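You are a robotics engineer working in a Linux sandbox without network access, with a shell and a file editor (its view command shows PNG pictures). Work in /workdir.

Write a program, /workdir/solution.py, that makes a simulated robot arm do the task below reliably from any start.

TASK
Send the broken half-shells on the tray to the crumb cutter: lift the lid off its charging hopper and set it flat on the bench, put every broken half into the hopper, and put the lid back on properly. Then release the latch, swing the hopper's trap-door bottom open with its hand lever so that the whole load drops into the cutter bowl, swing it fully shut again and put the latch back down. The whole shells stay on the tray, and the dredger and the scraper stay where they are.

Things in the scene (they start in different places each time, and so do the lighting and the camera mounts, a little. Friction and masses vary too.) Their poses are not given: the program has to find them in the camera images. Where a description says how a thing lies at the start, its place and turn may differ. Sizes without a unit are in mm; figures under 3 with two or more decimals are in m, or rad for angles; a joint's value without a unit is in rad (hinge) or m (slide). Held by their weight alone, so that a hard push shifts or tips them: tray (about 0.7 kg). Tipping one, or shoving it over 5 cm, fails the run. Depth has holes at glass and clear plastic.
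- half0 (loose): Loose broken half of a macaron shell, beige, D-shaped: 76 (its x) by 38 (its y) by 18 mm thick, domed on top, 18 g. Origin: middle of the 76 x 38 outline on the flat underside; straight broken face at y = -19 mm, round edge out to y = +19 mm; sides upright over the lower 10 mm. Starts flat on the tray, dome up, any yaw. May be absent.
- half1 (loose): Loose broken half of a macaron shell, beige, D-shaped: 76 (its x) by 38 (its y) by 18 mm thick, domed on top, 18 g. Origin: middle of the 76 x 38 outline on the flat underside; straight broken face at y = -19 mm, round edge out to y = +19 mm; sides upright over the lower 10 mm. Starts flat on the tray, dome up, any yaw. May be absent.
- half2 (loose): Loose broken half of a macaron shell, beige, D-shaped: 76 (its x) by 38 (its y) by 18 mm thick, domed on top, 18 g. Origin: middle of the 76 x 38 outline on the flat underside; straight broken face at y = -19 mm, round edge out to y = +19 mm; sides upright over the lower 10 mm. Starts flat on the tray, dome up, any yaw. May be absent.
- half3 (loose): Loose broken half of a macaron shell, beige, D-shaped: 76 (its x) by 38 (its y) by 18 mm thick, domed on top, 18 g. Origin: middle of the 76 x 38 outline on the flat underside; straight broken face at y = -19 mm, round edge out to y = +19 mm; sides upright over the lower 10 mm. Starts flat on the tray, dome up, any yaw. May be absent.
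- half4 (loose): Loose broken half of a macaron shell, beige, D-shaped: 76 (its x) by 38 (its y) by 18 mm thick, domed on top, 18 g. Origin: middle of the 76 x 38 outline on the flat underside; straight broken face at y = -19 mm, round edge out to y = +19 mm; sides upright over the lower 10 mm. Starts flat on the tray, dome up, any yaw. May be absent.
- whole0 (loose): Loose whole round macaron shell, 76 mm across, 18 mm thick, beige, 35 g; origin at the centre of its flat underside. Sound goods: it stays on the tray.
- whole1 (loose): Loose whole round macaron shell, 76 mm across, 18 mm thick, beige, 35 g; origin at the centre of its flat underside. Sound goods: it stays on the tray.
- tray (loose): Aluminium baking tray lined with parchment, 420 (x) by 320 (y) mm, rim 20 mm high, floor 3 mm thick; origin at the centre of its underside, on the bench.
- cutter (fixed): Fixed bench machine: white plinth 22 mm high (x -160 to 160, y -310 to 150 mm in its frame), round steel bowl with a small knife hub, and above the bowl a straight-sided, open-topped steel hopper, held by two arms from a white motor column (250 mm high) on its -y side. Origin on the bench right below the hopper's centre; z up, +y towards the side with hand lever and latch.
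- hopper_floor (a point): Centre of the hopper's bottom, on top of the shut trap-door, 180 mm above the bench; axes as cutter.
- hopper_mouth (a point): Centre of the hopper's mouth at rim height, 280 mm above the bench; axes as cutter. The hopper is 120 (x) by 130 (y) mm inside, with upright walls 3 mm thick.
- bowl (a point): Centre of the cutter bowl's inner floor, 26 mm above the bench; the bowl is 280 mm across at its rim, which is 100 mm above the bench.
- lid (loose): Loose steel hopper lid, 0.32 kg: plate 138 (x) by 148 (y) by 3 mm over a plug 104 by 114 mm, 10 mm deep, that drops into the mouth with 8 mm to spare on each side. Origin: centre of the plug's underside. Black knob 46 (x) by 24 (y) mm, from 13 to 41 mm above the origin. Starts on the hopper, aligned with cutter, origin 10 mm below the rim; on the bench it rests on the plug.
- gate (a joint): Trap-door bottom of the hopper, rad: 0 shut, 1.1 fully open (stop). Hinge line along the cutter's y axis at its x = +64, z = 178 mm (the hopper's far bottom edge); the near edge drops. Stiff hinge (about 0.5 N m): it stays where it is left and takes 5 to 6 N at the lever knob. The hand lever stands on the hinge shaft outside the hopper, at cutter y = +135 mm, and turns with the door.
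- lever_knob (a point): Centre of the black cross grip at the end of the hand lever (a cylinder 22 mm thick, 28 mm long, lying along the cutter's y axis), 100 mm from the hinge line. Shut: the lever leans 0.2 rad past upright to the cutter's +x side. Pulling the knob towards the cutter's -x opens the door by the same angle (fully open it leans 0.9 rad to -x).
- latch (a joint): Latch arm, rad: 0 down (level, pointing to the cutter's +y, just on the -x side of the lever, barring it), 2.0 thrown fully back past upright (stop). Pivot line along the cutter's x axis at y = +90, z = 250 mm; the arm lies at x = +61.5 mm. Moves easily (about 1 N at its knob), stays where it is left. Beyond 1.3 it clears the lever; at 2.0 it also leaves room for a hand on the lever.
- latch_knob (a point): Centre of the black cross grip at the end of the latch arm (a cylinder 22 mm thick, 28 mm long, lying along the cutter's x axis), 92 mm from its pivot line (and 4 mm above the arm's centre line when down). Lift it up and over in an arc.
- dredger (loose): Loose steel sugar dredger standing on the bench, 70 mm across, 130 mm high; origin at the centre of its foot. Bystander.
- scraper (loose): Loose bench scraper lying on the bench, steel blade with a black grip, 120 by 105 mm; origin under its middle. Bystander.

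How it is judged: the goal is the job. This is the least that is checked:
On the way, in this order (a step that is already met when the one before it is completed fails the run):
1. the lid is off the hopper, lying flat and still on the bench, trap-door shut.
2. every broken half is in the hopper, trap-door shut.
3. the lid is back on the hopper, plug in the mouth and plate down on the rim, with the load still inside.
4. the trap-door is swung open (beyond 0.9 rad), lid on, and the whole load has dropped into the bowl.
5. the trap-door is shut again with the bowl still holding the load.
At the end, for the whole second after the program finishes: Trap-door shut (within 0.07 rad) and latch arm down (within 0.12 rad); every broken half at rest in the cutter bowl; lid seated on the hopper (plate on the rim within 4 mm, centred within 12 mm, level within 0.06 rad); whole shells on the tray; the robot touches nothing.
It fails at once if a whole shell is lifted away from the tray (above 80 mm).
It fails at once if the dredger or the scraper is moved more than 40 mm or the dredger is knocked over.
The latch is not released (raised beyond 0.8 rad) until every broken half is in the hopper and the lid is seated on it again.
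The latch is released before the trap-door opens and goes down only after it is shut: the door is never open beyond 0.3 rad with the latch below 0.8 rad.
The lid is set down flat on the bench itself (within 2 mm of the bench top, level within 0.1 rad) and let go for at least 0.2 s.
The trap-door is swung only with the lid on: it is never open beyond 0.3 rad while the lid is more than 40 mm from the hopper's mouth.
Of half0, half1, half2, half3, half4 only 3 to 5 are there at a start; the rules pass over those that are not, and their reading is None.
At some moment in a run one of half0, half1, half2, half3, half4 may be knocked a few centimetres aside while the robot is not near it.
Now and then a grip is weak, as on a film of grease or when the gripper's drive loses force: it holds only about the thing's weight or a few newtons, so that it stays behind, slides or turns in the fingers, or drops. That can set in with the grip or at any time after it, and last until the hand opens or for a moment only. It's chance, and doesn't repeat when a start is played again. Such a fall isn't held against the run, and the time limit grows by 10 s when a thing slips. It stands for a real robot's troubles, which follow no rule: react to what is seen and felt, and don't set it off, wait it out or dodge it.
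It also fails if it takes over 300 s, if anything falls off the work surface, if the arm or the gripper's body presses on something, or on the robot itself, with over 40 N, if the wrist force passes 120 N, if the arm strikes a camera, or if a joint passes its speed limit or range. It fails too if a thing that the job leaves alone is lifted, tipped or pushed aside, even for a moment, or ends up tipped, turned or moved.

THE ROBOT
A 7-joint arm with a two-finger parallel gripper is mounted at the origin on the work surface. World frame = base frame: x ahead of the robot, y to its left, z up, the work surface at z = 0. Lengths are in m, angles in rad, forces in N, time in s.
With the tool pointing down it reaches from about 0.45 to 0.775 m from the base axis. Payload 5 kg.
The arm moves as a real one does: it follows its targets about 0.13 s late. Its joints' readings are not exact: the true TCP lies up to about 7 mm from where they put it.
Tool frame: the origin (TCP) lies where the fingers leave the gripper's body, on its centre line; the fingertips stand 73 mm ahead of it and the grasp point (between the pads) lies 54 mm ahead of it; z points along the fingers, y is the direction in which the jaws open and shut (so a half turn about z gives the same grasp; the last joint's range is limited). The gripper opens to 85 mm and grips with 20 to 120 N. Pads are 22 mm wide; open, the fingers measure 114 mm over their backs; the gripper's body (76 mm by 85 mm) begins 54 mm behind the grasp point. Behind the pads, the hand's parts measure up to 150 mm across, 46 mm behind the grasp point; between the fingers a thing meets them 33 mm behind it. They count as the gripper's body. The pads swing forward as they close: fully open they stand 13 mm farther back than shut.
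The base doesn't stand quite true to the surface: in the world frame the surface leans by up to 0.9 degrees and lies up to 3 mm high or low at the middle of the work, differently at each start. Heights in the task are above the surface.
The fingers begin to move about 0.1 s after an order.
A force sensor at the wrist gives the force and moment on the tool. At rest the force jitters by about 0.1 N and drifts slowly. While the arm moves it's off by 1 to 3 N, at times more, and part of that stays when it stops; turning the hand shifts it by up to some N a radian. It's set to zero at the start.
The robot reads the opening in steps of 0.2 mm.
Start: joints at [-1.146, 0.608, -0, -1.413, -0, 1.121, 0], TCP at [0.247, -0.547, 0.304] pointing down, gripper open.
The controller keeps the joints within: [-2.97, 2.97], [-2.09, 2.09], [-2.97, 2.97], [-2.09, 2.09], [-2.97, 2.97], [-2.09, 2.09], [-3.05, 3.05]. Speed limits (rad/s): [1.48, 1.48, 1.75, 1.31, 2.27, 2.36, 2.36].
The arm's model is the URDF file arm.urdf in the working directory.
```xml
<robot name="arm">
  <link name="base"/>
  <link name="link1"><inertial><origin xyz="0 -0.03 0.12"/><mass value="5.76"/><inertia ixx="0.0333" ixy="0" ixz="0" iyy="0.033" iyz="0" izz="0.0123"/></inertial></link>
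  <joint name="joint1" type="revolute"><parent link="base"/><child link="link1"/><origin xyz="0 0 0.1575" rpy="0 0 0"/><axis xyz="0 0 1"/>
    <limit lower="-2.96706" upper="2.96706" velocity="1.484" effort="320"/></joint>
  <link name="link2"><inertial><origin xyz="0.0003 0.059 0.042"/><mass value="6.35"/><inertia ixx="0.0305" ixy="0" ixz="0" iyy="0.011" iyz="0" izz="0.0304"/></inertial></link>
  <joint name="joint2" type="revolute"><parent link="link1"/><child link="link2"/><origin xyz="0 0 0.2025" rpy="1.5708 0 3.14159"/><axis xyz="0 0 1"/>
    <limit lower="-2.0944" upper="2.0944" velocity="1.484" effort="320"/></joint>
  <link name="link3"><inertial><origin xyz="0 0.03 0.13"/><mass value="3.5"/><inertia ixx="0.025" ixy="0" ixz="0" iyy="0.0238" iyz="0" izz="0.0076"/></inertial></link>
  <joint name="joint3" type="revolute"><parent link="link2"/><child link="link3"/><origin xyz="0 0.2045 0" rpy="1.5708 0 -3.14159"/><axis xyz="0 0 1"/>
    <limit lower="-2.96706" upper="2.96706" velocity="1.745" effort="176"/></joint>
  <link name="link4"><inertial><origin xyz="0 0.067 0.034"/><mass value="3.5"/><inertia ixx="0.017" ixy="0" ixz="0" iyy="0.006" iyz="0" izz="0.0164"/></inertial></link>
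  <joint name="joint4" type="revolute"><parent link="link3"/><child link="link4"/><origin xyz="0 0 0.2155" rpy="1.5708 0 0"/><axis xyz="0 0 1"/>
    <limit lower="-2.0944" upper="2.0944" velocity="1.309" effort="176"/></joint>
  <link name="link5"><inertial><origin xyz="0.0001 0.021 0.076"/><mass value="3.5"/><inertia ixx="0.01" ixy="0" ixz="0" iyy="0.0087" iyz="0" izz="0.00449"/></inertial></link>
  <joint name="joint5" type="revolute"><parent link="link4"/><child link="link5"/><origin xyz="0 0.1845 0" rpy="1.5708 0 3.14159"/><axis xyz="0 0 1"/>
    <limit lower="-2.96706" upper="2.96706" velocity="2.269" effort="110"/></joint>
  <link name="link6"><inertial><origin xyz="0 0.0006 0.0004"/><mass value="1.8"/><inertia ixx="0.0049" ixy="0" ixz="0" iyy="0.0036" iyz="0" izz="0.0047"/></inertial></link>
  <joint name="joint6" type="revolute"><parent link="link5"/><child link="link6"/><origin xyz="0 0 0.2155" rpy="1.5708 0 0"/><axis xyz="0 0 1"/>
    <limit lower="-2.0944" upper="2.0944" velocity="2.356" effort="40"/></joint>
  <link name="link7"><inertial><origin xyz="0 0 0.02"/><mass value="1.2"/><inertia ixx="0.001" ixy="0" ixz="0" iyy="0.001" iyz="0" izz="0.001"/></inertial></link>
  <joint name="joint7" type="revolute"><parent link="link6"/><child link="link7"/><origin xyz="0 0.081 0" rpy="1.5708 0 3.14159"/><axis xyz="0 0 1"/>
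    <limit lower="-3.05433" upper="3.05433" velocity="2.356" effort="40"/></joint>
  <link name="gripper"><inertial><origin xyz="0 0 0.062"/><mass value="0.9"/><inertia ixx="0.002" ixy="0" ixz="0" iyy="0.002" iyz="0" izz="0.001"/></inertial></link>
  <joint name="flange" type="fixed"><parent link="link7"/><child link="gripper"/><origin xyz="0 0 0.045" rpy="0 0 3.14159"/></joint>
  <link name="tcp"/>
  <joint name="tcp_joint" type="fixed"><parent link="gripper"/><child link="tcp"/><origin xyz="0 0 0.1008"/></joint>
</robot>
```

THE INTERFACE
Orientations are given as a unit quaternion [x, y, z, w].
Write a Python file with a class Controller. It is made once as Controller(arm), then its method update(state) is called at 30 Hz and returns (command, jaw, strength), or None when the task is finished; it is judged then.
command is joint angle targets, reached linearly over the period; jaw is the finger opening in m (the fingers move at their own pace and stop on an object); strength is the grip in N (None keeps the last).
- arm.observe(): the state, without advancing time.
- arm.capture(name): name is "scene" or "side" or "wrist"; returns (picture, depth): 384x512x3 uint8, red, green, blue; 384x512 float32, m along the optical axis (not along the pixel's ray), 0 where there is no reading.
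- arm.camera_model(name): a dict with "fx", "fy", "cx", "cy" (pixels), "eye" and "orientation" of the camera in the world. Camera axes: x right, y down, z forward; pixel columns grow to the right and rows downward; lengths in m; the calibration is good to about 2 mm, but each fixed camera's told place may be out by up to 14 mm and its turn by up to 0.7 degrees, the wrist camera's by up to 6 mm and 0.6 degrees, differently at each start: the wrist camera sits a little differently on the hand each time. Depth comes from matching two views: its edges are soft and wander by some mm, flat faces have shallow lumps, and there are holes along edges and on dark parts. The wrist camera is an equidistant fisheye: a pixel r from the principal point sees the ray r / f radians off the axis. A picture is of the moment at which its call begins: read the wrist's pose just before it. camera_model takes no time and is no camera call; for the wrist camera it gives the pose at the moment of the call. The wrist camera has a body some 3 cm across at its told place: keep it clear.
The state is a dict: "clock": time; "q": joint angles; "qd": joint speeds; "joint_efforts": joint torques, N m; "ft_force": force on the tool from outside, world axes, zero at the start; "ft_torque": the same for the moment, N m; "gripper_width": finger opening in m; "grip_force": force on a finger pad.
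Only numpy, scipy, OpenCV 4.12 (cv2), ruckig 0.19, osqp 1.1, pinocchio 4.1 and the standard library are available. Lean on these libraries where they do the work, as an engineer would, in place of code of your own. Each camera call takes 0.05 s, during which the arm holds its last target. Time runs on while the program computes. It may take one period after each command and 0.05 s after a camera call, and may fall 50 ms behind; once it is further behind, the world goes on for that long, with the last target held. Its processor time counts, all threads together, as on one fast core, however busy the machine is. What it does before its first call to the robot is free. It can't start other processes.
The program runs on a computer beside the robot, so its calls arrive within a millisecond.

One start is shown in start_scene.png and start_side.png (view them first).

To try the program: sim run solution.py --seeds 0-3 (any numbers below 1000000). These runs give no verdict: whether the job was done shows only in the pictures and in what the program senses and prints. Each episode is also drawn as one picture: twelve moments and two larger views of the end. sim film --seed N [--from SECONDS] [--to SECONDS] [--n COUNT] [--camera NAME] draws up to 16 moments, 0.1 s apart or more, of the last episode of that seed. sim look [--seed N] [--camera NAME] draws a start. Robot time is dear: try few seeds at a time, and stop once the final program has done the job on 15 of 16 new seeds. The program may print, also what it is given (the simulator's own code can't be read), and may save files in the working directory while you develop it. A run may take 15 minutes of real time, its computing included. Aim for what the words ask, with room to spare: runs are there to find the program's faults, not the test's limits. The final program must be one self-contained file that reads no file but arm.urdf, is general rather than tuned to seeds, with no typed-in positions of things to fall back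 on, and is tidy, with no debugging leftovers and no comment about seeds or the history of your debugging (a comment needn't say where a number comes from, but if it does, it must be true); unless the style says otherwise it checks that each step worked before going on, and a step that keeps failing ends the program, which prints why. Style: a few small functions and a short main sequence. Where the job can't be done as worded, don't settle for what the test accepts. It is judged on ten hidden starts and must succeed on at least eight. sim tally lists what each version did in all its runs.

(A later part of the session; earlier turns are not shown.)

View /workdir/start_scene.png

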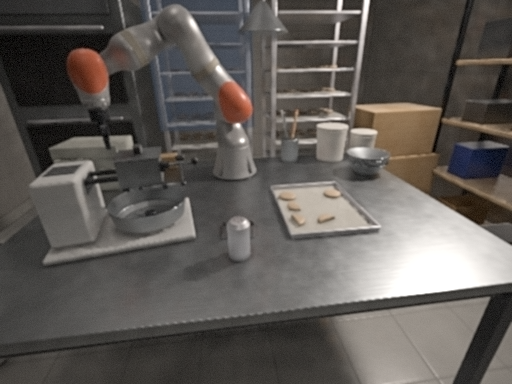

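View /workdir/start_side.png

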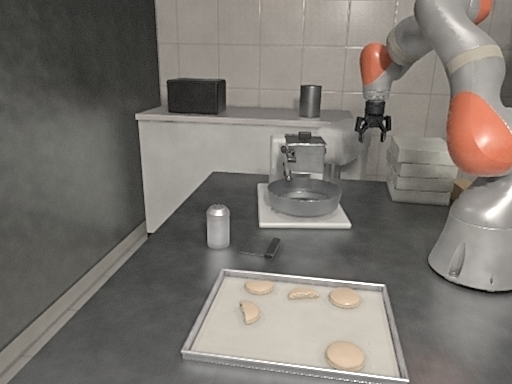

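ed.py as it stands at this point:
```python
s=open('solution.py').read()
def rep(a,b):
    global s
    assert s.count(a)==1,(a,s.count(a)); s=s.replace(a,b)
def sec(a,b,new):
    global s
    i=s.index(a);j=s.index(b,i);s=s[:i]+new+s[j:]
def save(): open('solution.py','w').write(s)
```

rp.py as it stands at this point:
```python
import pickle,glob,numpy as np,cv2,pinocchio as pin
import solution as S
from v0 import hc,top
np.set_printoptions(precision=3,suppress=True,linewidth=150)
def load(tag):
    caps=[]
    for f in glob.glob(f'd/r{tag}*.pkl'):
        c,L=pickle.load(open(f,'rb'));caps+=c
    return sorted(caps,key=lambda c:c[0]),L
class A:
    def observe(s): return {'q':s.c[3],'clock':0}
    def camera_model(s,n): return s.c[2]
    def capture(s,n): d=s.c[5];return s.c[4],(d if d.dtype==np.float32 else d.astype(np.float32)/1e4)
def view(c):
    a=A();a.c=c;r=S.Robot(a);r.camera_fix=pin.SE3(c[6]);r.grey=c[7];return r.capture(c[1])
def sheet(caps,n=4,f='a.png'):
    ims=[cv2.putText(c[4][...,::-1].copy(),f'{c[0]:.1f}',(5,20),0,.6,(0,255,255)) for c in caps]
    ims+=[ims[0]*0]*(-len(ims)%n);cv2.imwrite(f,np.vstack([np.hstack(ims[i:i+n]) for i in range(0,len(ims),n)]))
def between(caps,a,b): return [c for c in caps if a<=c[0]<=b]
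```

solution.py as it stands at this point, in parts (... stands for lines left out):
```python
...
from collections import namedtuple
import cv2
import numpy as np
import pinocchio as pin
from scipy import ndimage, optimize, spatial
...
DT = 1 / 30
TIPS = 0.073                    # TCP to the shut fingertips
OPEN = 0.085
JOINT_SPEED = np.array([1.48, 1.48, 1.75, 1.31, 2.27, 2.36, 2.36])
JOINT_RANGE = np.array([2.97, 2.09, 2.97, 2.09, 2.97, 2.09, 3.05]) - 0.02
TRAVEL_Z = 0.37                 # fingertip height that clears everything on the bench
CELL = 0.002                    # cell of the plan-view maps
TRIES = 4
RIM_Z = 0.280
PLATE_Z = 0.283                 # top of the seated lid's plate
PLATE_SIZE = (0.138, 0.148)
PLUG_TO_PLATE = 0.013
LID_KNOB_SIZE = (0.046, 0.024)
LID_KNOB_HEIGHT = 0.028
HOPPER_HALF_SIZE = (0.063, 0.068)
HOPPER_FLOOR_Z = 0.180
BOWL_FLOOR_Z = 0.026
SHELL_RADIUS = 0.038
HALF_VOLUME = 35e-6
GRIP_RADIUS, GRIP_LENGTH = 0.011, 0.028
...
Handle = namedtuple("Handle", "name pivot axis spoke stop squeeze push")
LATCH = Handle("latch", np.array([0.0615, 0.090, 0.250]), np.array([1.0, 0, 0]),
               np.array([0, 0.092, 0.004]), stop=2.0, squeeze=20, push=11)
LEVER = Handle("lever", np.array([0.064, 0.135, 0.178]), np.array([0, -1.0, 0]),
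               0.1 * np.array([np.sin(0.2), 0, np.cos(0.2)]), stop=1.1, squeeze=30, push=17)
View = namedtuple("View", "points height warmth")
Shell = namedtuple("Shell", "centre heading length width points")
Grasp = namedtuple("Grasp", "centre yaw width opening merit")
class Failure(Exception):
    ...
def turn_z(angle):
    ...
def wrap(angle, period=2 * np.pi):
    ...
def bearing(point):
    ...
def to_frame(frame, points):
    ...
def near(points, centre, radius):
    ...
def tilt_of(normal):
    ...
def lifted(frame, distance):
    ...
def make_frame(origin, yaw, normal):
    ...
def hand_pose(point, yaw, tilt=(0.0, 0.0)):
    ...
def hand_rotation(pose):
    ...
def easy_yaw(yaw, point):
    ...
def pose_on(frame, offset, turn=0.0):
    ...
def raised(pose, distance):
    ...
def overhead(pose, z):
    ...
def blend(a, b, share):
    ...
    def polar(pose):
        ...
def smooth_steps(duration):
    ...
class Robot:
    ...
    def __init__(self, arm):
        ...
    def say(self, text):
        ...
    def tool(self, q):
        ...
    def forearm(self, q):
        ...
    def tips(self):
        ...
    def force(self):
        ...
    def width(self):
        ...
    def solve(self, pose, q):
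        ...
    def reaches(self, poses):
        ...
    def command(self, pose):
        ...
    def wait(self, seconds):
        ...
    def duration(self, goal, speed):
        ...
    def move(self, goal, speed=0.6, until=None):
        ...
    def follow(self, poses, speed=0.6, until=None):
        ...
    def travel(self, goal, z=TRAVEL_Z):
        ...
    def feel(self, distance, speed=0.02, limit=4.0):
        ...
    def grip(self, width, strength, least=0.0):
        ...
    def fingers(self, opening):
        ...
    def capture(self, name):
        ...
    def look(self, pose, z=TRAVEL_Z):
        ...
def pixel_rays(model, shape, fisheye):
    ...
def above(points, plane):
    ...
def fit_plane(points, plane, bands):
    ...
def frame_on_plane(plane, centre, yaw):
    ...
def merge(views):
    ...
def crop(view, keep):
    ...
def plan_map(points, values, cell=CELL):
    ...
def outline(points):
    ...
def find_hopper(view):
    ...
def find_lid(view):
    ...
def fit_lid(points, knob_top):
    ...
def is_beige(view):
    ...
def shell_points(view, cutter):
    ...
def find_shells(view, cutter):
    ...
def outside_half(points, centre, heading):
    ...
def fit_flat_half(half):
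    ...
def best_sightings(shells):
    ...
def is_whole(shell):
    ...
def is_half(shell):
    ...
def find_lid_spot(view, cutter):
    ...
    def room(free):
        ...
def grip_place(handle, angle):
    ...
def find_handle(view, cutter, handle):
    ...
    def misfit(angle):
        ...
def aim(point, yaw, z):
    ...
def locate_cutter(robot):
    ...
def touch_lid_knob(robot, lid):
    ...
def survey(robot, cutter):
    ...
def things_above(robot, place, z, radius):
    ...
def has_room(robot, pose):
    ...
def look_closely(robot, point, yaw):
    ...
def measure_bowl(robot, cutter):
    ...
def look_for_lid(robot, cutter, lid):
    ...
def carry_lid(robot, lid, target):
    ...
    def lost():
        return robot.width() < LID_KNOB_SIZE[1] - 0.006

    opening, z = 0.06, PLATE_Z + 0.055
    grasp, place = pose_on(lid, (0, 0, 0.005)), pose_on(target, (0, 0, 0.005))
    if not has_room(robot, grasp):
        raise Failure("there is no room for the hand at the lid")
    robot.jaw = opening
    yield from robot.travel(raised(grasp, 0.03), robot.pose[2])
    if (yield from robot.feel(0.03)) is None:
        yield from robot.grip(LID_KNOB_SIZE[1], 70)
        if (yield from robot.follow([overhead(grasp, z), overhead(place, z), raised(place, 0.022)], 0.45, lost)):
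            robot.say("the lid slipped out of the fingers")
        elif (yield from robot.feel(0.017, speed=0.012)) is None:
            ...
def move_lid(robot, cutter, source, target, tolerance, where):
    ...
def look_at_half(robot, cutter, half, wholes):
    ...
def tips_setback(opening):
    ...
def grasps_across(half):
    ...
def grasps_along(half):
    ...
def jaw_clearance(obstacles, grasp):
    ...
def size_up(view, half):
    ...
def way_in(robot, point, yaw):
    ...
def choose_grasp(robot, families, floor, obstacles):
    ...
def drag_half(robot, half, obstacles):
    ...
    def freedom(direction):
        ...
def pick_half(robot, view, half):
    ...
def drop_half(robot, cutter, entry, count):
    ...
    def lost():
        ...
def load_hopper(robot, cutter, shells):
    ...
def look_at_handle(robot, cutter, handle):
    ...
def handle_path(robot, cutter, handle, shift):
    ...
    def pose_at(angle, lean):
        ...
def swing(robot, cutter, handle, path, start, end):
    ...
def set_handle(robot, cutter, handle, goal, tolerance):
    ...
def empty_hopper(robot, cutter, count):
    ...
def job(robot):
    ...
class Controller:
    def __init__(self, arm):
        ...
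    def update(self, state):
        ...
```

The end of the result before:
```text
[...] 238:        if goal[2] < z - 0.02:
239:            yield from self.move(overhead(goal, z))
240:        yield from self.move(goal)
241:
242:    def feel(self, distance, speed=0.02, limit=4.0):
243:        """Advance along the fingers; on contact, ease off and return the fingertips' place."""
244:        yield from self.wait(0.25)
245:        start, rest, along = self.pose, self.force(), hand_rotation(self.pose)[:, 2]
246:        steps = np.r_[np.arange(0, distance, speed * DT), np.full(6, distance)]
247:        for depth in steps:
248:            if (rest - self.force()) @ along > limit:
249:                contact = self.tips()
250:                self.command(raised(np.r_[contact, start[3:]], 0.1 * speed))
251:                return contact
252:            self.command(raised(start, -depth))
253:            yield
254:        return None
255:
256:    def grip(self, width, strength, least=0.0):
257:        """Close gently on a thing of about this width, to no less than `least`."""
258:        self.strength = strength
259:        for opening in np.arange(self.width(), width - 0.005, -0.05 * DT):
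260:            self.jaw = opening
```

```bash
cd /workdir; python3 - <<'E'
from ed import *
rep("raised(place, 0.022)], 0.45","raised(place, 0.026)], 0.45")
rep("robot.feel(0.017, speed=0.012)","robot.feel(0.021, speed=0.012)")
save()
from rp import *
for t,c,yaw,a,b in(('77917',(.363,-.399,.008),.08,112,123),('19693',(.532,-.269,.004),.05,124,134),('29477',(.466,-.204,.008),.12,102,113),('47179',(.455,-.382,0),.06,97,107),('55863',(.459,-.382,0),.17,94,105)):
    caps,L=load(t);v=S.merge([view(k) for k in between(caps,a,b)]);l=S.to_frame(S.make_frame(c,yaw,[0,0,1]),v.points)
    k=(abs(l[:,0])<.05)&(abs(l[:,1])<.055)&(l[:,2]>.17)&S.is_beige(v);print(t,np.percentile(l[k,2],[50,99]))
E
cat > injB.py <<'E'
_D=Controller
class Controller(_D):
    done=0;t=-9;held=0
    def update(s,st):
        r=super().update(st)
        if r is None: return r
        R=s.robot;w=st['gripper_width'];p=R.tips()
        h=R.jaw==0 and st['grip_force']>12;s.held=s.held+1 if h else 0
        if h and .033<w<.04 and st['clock']>s.t+3:
            if (s.done==0 and p[2]>.3 and p[1]<.12) or (s.done==1 and p[2]>.25): s.done+=1;s.t=st['clock'];R.say('INJECT')
        if h and .026<w<.03 and st['clock']>s.t+3 and s.done in(2,3) and s.held==60 and (s.done==2 or R.strength==30): s.done+=1;s.t=st['clock'];R.say('INJECT')
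        if st['clock']<s.t+(.2 if s.done<3 else .6): return r[0],w+.004 if s.done<3 else .032,r[2]
        return r
E
sed 's/p\[1\]<.12/p[1]<.04/' injB.py > injD.py
for k in B D; do cat solution.py tail.py inj$k.py > dev$k.py; done; cat solution.py tail.py > dev.py
(sim run dev.py --seeds 14-15 > o0 2>&1 & sim run devB.py --seeds 12 >oB 2>&1 & sim run devD.py --seeds 16 > oC 2>&1 & wait); cat o0 oB oC
```

```text
77917 [0.198 0.21 ]
19693 [0.202 0.217]
29477 [0.202 0.217]
47179 [0.207 0.225]
55863 [0.196 0.226]
seed 14: ran (162.32 s, 0.25 s of it while the program computed)
  peaks (forces smoothed over 0.04 s; joint_speed as a share of its limit): {'wrist_N': 24.96, 'joint_speed': 0.69}
  printed:
      15.9 s  cutter at [ 0.492 -0.25   0.004], turned -0.12 rad; wrist camera off by [ 3.1 -2.4  2.6] mm
      42.4 s  lid on the bench: off by [ 0.1 -1.   1. ] mm, tilted 0.003 rad
      42.4 s  0 halves put in the hopper; 3 halves and 2 whole shells outside it
      50.3 s  half at [0.632 0.141]: gripped across it at 36.5 mm
      58.5 s  the half seen at [0.411 0.227] is no longer there
      62.8 s  half at [0.377 0.257]: gripped across it at 36.8 mm
      75.4 s  half at [0.397 0.324]: gripped across it at 36.8 mm
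      91.0 s  3 halves put in the hopper; 0 halves and 2 whole shells outside it
     109.2 s  lid on the hopper: off by [-0.3 -0.   0.2] mm, tilted 0.000 rad
     123.2 s  latch at 2.02 rad, wanted at 2.00
     135.0 s  lever at 1.09 rad, wanted at 1.10
     145.5 s  lever at -0.03 rad, wanted at -0.03
     148.0 s  about 4.3 halves' worth in the bowl, of 3
     161.0 s  latch at -0.01 rad, wanted at -0.01
     161.0 s  done
    tag 44279
seed 15: ran (169.45 s, 0.15 s of it while the program computed)
  peaks (forces smoothed over 0.04 s; joint_speed as a share of its limit): {'wrist_N': 23.15, 'joint_speed': 0.69}
  printed:
      15.8 s  cutter at [ 0.547 -0.226 -0.002], turned 0.16 rad; wrist camera off by [-0.5  4.8  4.2] mm
      41.7 s  lid on the bench: off by [-0.5 -0.5  1.9] mm, tilted 0.002 rad
      41.7 s  0 halves put in the hopper; 3 halves and 2 whole shells outside it
      49.8 s  half at [0.61 0.18]: gripped across it at 36.5 mm
      58.0 s  the half seen at [0.51  0.297] is no longer there
      62.3 s  half at [0.545 0.27 ]: gripped across it at 36.5 mm
      75.1 s  half at [0.4   0.193]: gripped across it at 36.5 mm
      91.2 s  3 halves put in the hopper; 0 halves and 2 whole shells outside it
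     101.1 s  the lid slipped out of the fingers
     104.2 s  lid on the hopper: off by [-298.1  -95.6 -268.8] mm, tilted 0.006 rad
     116.6 s  lid on the hopper: off by [0.6 0.6 0.1] mm, tilted 0.001 rad
     130.4 s  latch at 2.01 rad, wanted at 2.00
     142.3 s  lever at 1.10 rad, wanted at 1.10
     152.7 s  lever at -0.03 rad, wanted at -0.02
     155.2 s  about 4.4 halves' worth in the bowl, of 3
     168.1 s  latch at -0.01 rad, wanted at -0.01
     168.1 s  done
    tag 37625
seed 14 drawn, picture: /workdir/pics/film_26_14.png
seed 15 drawn, picture: /workdir/pics/film_26_15.png
2 run
seed 12: ran (231.47 s, 0.24 s of it while the program computed)
  peaks (forces smoothed over 0.04 s; joint_speed as a share of its limit): {'wrist_N': 22.31, 'joint_speed': 0.69}
  printed:
      15.8 s  cutter at [ 0.479 -0.305  0.006], turned -0.04 rad; wrist camera off by [-1.2 -0.5  4.1] mm
      41.8 s  lid on the bench: off by [ 0.1 -0.4  1.6] mm, tilted 0.002 rad
      41.8 s  0 halves put in the hopper; 5 halves and 2 whole shells outside it
      50.6 s  half at [0.431 0.266]: gripped across it at 36.8 mm
      52.9 s  INJECT
      53.4 s  the half slipped out of the fingers
      60.0 s  half at [0.421 0.152]: gripped across it at 36.8 mm
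      61.1 s  INJECT
      61.7 s  the half slipped out of the fingers
      69.1 s  half at [0.628 0.136]: gripped across it at 36.5 mm
      80.9 s  half at [0.533 0.15 ]: gripped across it at 36.8 mm
      93.4 s  half at [0.703 0.258]: gripped across it at 36.5 mm
     110.9 s  3 halves put in the hopper; 2 halves and 2 whole shells outside it
     117.4 s  half at [0.462 0.128]: gripped across it at 35.5 mm
     129.1 s  half at [ 0.574 -0.132]: gripped along it at 69.3 mm
     144.5 s  5 halves put in the hopper; 0 halves and 2 whole shells outside it
     165.2 s  lid on the hopper: off by [-0.2 -0.5  0.2] mm, tilted 0.000 rad
     173.1 s  INJECT
     173.9 s  the latch slipped out of the fingers
     175.6 s  latch at 0.54 rad, wanted at 2.00
     185.9 s  latch at 2.03 rad, wanted at 2.00
     193.7 s  INJECT
     194.5 s  the lever slipped out of the fingers
     196.7 s  lever at 0.64 rad, wanted at 1.10
     204.7 s  lever at 1.08 rad, wanted at 1.10
     215.0 s  lever at -0.05 rad, wanted at -0.05
     217.5 s  about 8.0 halves' worth in the bowl, of 5
     230.1 s  latch at 0.00 rad, wanted at 0.00
     230.1 s  done
    tag 18898
seed 12 drawn, picture: /workdir/pics/film_23_12.png
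1 run
seed 16: ran (199.24 s, 1.11 s of it while the program computed)
  peaks (forces smoothed over 0.04 s; joint_speed as a share of its limit): {'wrist_N': 28.22, 'joint_speed': 0.69}
  printed:
      15.9 s  cutter at [ 0.467 -0.303  0.009], turned -0.18 rad; wrist camera off by [3.7 0.5 4. ] mm
      42.1 s  lid on the bench: off by [-0.5 -0.7  1.6] mm, tilted 0.003 rad
      42.1 s  0 halves put in the hopper; 3 halves and 2 whole shells outside it
      51.0 s  half at [0.418 0.428]: gripped across it at 36.8 mm
      53.8 s  INJECT
      54.4 s  the half slipped out of the fingers
      61.4 s  half at [0.413 0.21 ]: gripped across it at 36.8 mm
      62.5 s  INJECT
      63.1 s  the half slipped out of the fingers
      70.7 s  half at [0.62  0.312]: gripped across it at 36.5 mm
      86.3 s  1 halves put in the hopper; 2 halves and 2 whole shells outside it
      93.6 s  half at [0.411 0.183]: gripped along it at 73.7 mm
     101.6 s  no good grip on the half at [ 0.732 -0.12 ]
     122.5 s  2 halves put in the hopper; 1 halves and 2 whole shells outside it
     125.8 s  no good grip on the half at [ 0.737 -0.116]
     147.6 s  2 halves put in the hopper; 1 halves and 2 whole shells outside it
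     151.6 s  no good grip on the half at [ 0.74  -0.115]
     172.7 s  2 halves put in the hopper; 1 halves and 2 whole shells outside it
     176.8 s  no good grip on the half at [ 0.743 -0.112]
     197.9 s  giving up: a half could not be brought to the hopper
    tag 60517
seed 16 drawn, picture: /workdir/pics/film_24_16.png
1 run
```

```bash
cd /workdir; python3 - <<'E'
from rp import *
caps,L=load('60517');o=between(caps,100,102)+between(caps,125,126)+between(caps,176,177)
c2,_=load('18898');o+=between(c2,112,129)+between(c2,216,218)[-2:]
sheet(o,f='b.png')
c=o[0];v=view(c);cut=S.make_frame((.467,-.303,.009),-.18,[0,0,1])
for s in S.find_shells(v,cut):
    h,g,fl,ob=S.size_up(v,s);print(h[:4],fl,np.percentile(s.points[:,2],[5,50,95]),[max(S.jaw_clearance(ob,k) for k in f) for f in g])
cv2.imwrite('a.png',cv2.resize(top(v.points,hc(v.height,-.005,.045)[:,0],np.ones(len(v.height),bool),.62,.86,-.24,0,.001),None,fx=3,fy=3))
E
```

View /workdir/b.png

View /workdir/a.png

```text
(array([ 0.732, -0.12 ]), np.float64(2.8230700651008283), np.float64(0.0694077532627626), np.float64(0.017950844339275893)) 0.021643850273138997 [0.025 0.039 0.046] [np.float64(0.020573282926677004)]
```

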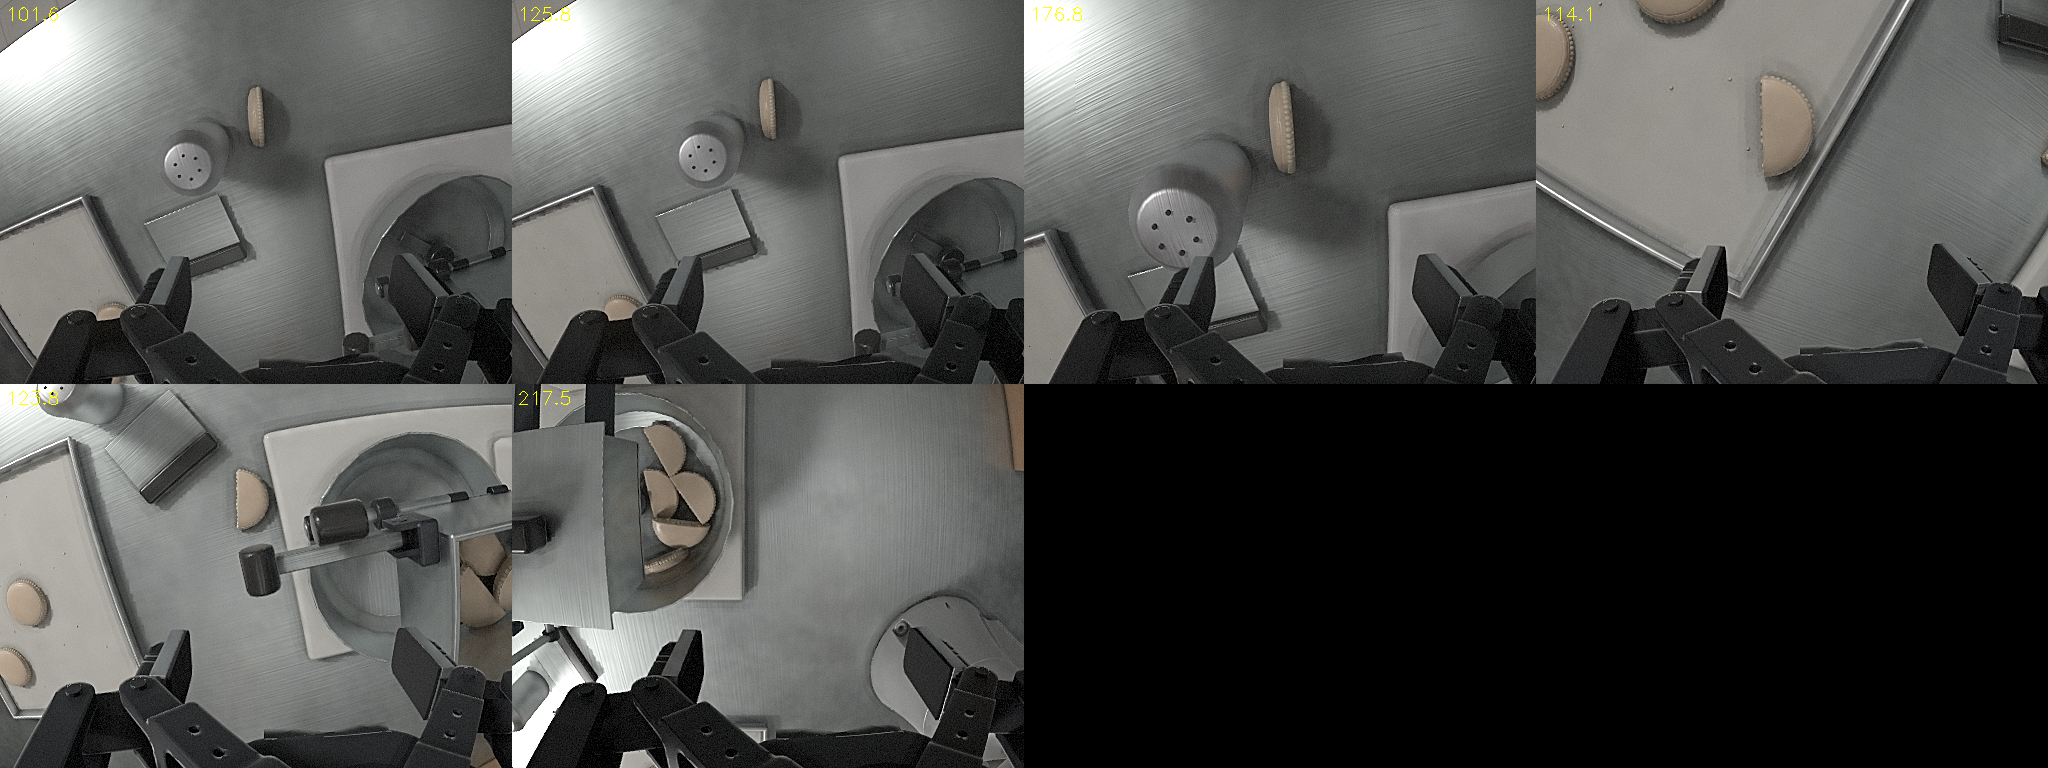

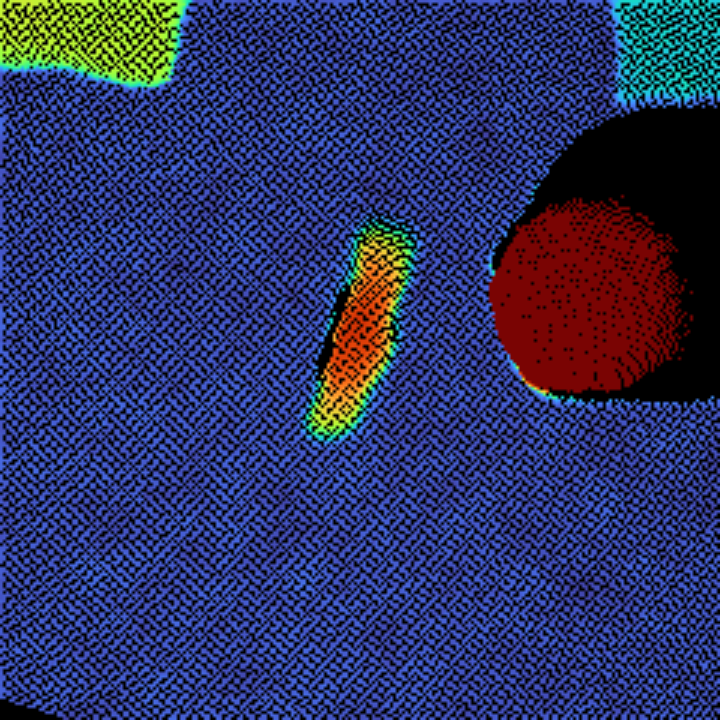

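```bash
cd /workdir; python3 - <<'E'
from rp import *
np.set_printoptions(precision=1)
caps,L=load('60517')
M=L[(L[:,0]>104)&(L[:,0]<110.5)][::4];print(np.c_[M[:,0],M[:,1:4]*1000,M[:,7:10],M[:,10]*1000,M[:,11],M[:,12]*1000])
caps,L=load('37625')
M=L[(L[:,0]>99.7)&(L[:,0]<101.5)][::2];print(np.c_[M[:,0],M[:,1:4]*1000,M[:,7:10],M[:,10]*1000,M[:,11],M[:,12]*1000])
caps,L=load('19693')
M=L[(L[:,0]>74.2)&(L[:,0]<75.4)][::2];print(np.c_[M[:,0],M[:,1:4]*1000,M[:,7:10],M[:,10]*1000,M[:,11],M[:,12]*1000])
E
```

```text
[[ 104.   720.  -159.5  323.    -0.3    1.8    1.7    0.     0.     0. ]
 [ 104.2  720.7 -158.1  312.5    0.2   -0.1    1.4    0.     0.     0. ]
 [ 104.3  722.3 -154.4  286.1   -2.2    1.3    1.8    0.     0.     0. ]
 [ 104.4  724.6 -148.4  244.1    1.8    1.5    1.     0.     0.     0. ]
 [ 104.5  727.2 -141.   192.3    1.1    2.5    0.6    0.     0.     0. ]
 [ 104.7  729.4 -133.4  140.    -0.5    0.3   -0.8    0.     0.     0. ]
 [ 104.8  731.1 -127.    96.2   -0.7    1.8   -2.4    0.     0.     0. ]
 [ 105.   732.  -122.8   67.7    0.9    3.7   -1.7    0.     0.     0. ]
 [ 105.1  732.4 -121.    55.4    0.2    2.6   -0.8    0.     0.     0. ]
 [ 105.2  732.7 -120.7   52.9    0.2    1.8    0.2    0.     0.     0. ]
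 [ 105.3  732.8 -120.7   52.6    0.2    1.5    0.1    0.     0.     0. ]
 [ 105.5  732.8 -120.7   52.6    0.4    1.6    0.     0.     0.     0. ]
 [ 105.6  732.8 -120.7   52.6    0.6    1.6    0.2    0.     0.     0. ]
 [ 105.8  732.8 -120.7   52.5    0.5    1.6    0.3    0.     0.     0. ]
 [ 105.9  732.8 -120.6   51.9    0.3    1.6    0.4    0.     0.     0. ]
 [ 106.   732.8 -120.5   51.1    0.3    1.6   -0.2    0.     0.     0. ]
 [ 106.2  732.9 -120.4   50.3    0.1    1.5   -0.2    0.     0.     0. ]
 [ 106.3  732.9 -120.3   49.5    0.     1.9    0.5    0.     0.     0. ]
 [ 106.4  733.  -120.1   48.8    0.2    1.8    0.1    0.     0.     0. ]
 [ 106.5  733.  -120.    48.    -0.2    1.7    0.2    0.     0.     0. ]
 [ 106.7  733.  -119.9   47.2    0.4    1.7   -0.2    0.     0.     0. ]
 [ 106.8  733.1 -119.8   46.5   -1.     1.2    5.7    0.     2.8    0. ]
 [ 107.   733.2 -119.9   46.8    0.2    1.8    1.3    0.     0.6    0. ]
 [ 107.1  733.1 -119.9   47.1    0.1    1.8    0.2    0.     0.     0. ]
 [ 107.2  733.1 -119.9   47.     0.4    1.8    0.     0.     0.     0. ]
 [ 107.3  733.1 -119.9   46.9    0.4    1.7    0.3    0.     0.1    0. ]
 [ 107.5  733.1 -119.9   46.9    0.2    1.7    0.6    0.     0.3    0. ]
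 [ 107.6  733.1 -119.9   46.8    0.5    1.6    1.3    0.     0.6    0. ]
 [ 107.8  733.1 -119.9   46.7    0.2    1.6    1.9    0.     0.8    0. ]
 [ 107.9  733.2 -119.9   46.7    0.2    1.6    2.4    0.     1.1    0. ]
 [ 108.   733.2 -120.7   46.7   -0.     2.3    2.9    0.     1.4    0. ]
 [ 108.2  733.2 -122.5   46.6   -0.5    2.1    3.5    0.     1.5    0. ]
 [ 108.3  733.2 -124.5   46.6   -0.5    1.6    3.2    0.     1.4    0. ]
 [ 108.4  733.2 -126.5   46.6   -0.3    2.7    2.7    0.     1.3    0. ]
 [ 108.5  733.2 -128.5   46.5    0.5    2.3    3.1    0.     1.5    0. ]
 [ 108.7  733.2 -130.5   46.5   -0.5    2.5    3.     0.     1.5    0. ]
 [ 108.8  733.1 -132.5   46.5   -0.5    1.6    2.2    0.     1.2    0. ]
 [ 109.   733.1 -134.5   46.4   -0.1    2.     1.5    0.     0.5    0. ]
 [ 109.1  733.1 -136.5   46.3    0.     1.5    0.6    0.     0.1    0. ]
 [ 109.2  733.1 -138.5   46.2    0.3    2.1    0.3    0.     0.     0. ]
 [ 109.3  733.1 -140.5   46.1    0.1    1.7    0.4    0.     0.     0. ]
 [ 109.5  733.1 -142.5   46.     0.4    2.    -0.     0.     0.     0. ]
 [ 109.6  733.1 -144.5   45.9    0.     2.     0.3    0.     0.     0. ]
 [ 109.8  733.1 -146.5   45.8    0.1    1.7   -0.2    0.     0.     0. ]
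 [ 109.9  733.1 -148.5   45.7    0.4    1.7    0.1    0.     0.     0. ]
 [ 110.   732.5 -150.    51.4    0.4    2.9   -1.5    0.     0.     0. ]
 [ 110.2  732.2 -152.7   68.2    0.1    1.8    2.1    0.     0.     0. ]
 [ 110.3  731.8 -153.6   75.3    0.2    1.7   -0.8    0.     0.     0. ]
 [ 110.4  730.9 -153.9   86.8    0.4    2.1   -3.     0.     0.     0. ]]
[[  99.7  267.  -367.1   12.6   -0.8   -0.1    0.4   48.5    0.    41.7]
 [  99.8  267.  -367.1   12.6   -0.8    0.     0.3   45.3    0.    38.4]
 [  99.9  267.  -367.1   12.6   -0.9   -0.1    0.3   41.9    0.    35. ]
 [  99.9  267.  -367.1   12.6   -1.    -0.2    0.4   38.5    0.    31.7]
 [ 100.   267.  -367.1   12.6   -0.9   -0.     0.4   35.3    0.    28.4]
 [ 100.1  267.  -367.1   12.6   -0.9   -0.1    0.5   31.8    0.    25. ]
 [ 100.1  267.  -367.1   12.6   -1.    -0.1    0.3   28.7    0.    21.7]
 [ 100.2  267.  -367.1   12.6   -0.3   -0.7    0.2   25.2    0.     0. ]
 [ 100.3  267.  -367.1   12.8   -2.7    3.    15.9   23.    56.8    0. ]
 [ 100.3  267.  -367.1   12.8   -2.4    2.5   14.9   22.8   68.     0. ]
 [ 100.4  267.  -367.1   12.8   -2.6    2.3   14.7   22.8   68.     0. ]
 [ 100.5  267.  -367.2   12.8   -1.6    1.2    8.2   22.8   70.5    0. ]
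 [ 100.5  267.  -367.1   12.7   -0.5   -0.3   -2.    23.5   29.7    0. ]
 [ 100.6  267.  -367.1   12.7   -0.9    0.1    1.    23.5   24.9    0. ]
 [ 100.7  267.  -367.1   12.7   -1.     0.2    1.    23.5   24.5    0. ]
 [ 100.7  267.  -367.1   12.7   -0.8   -0.1    0.2   23.5   24.4    0. ]
 [ 100.8  267.  -367.1   12.8   -0.6   -0.3   -2.5   23.5   24.1    0. ]
 [ 100.9  266.9 -367.1   13.9   -0.9   -0.6   -2.3   23.5   23.2    0. ]
 [ 100.9  266.9 -367.    17.2   -1.7    0.3   -3.5   23.5   20.9    0. ]
 [ 101.   266.9 -367.    23.6   -0.1   -0.2   -3.6   23.5   16.8    0. ]
 [ 101.1  266.9 -367.    33.9   -1.4    0.    -4.8   23.    16.3    0. ]
 [ 101.1  267.  -367.1   48.4   -0.7   -0.2   -1.4   13.2    0.    60. ]
 [ 101.2  267.2 -367.4   65.9   -1.5   -0.8    4.2    2.4    0.    60. ]
 [ 101.3  267.4 -367.6   77.4   -0.6    0.4    3.8    3.7    0.    60. ]
 [ 101.3  267.3 -367.5   82.1   -0.9   -0.2    1.1   13.5    0.    60. ]
 [ 101.4  267.1 -367.3   83.9   -1.1   -0.7    0.2   23.5    0.    60. ]
 [ 101.5  267.1 -367.2   84.5   -0.7    0.2   -0.    33.6    0.    60. ]]
[[ 74.2 595.1 330.2  12.6  -0.   -0.3   0.3  48.8   0.   41.8]
 [ 74.3 595.1 330.1  12.6  -0.2  -0.5   0.2  45.3   0.   38.5]
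 [ 74.4 595.1 330.2  12.6  -0.   -0.5   0.1  41.9   0.    0. ]
 [ 74.4 595.1 330.1  12.6  -0.2  -0.4   0.1  38.7   0.    0. ]
 [ 74.5 595.3 330.2  12.8  -0.5  -0.9   4.9  36.8  29.5   0. ]
 [ 74.6 595.3 330.2  12.8  -0.7  -1.2   5.7  36.8  29.7   0. ]
 [ 74.6 595.3 330.2  12.8  -0.7  -1.3   5.7  36.8  29.7   0. ]
 [ 74.7 595.3 330.2  12.8   0.1  -0.6   3.5  36.5  30.9   0. ]
 [ 74.8 595.1 330.2  12.7  -0.4  -0.6   0.1  37.7   3.    0. ]
 [ 74.8 595.1 330.1  12.8   0.   -0.5  -0.6  37.7   1.4   0. ]
 [ 74.9 595.  330.1  14.3   0.1  -0.3  -1.2  37.7   1.1   0. ]
 [ 75.  594.9 330.   18.6   1.   -0.7  -1.6  37.7   0.4   0. ]
 [ 75.  594.9 330.   27.    0.7  -1.6  -2.7  31.1   0.    0. ]
 [ 75.1 594.9 330.   40.3  -0.4  -0.1  -1.8  20.3   0.    0. ]
 [ 75.2 595.  330.1  58.7  -0.3   0.7  -2.9   9.6   0.   17.6]
 [ 75.2 595.4 330.3  80.9  -1.5   1.5   4.9   0.5   0.   17.6]
 [ 75.3 595.9 330.5  95.6   0.7  -0.6   4.6   3.7   0.   17.6]
 [ 75.4 595.6 330.4 101.4   0.5  -0.2   2.1  13.5   0.   17.6]]
```

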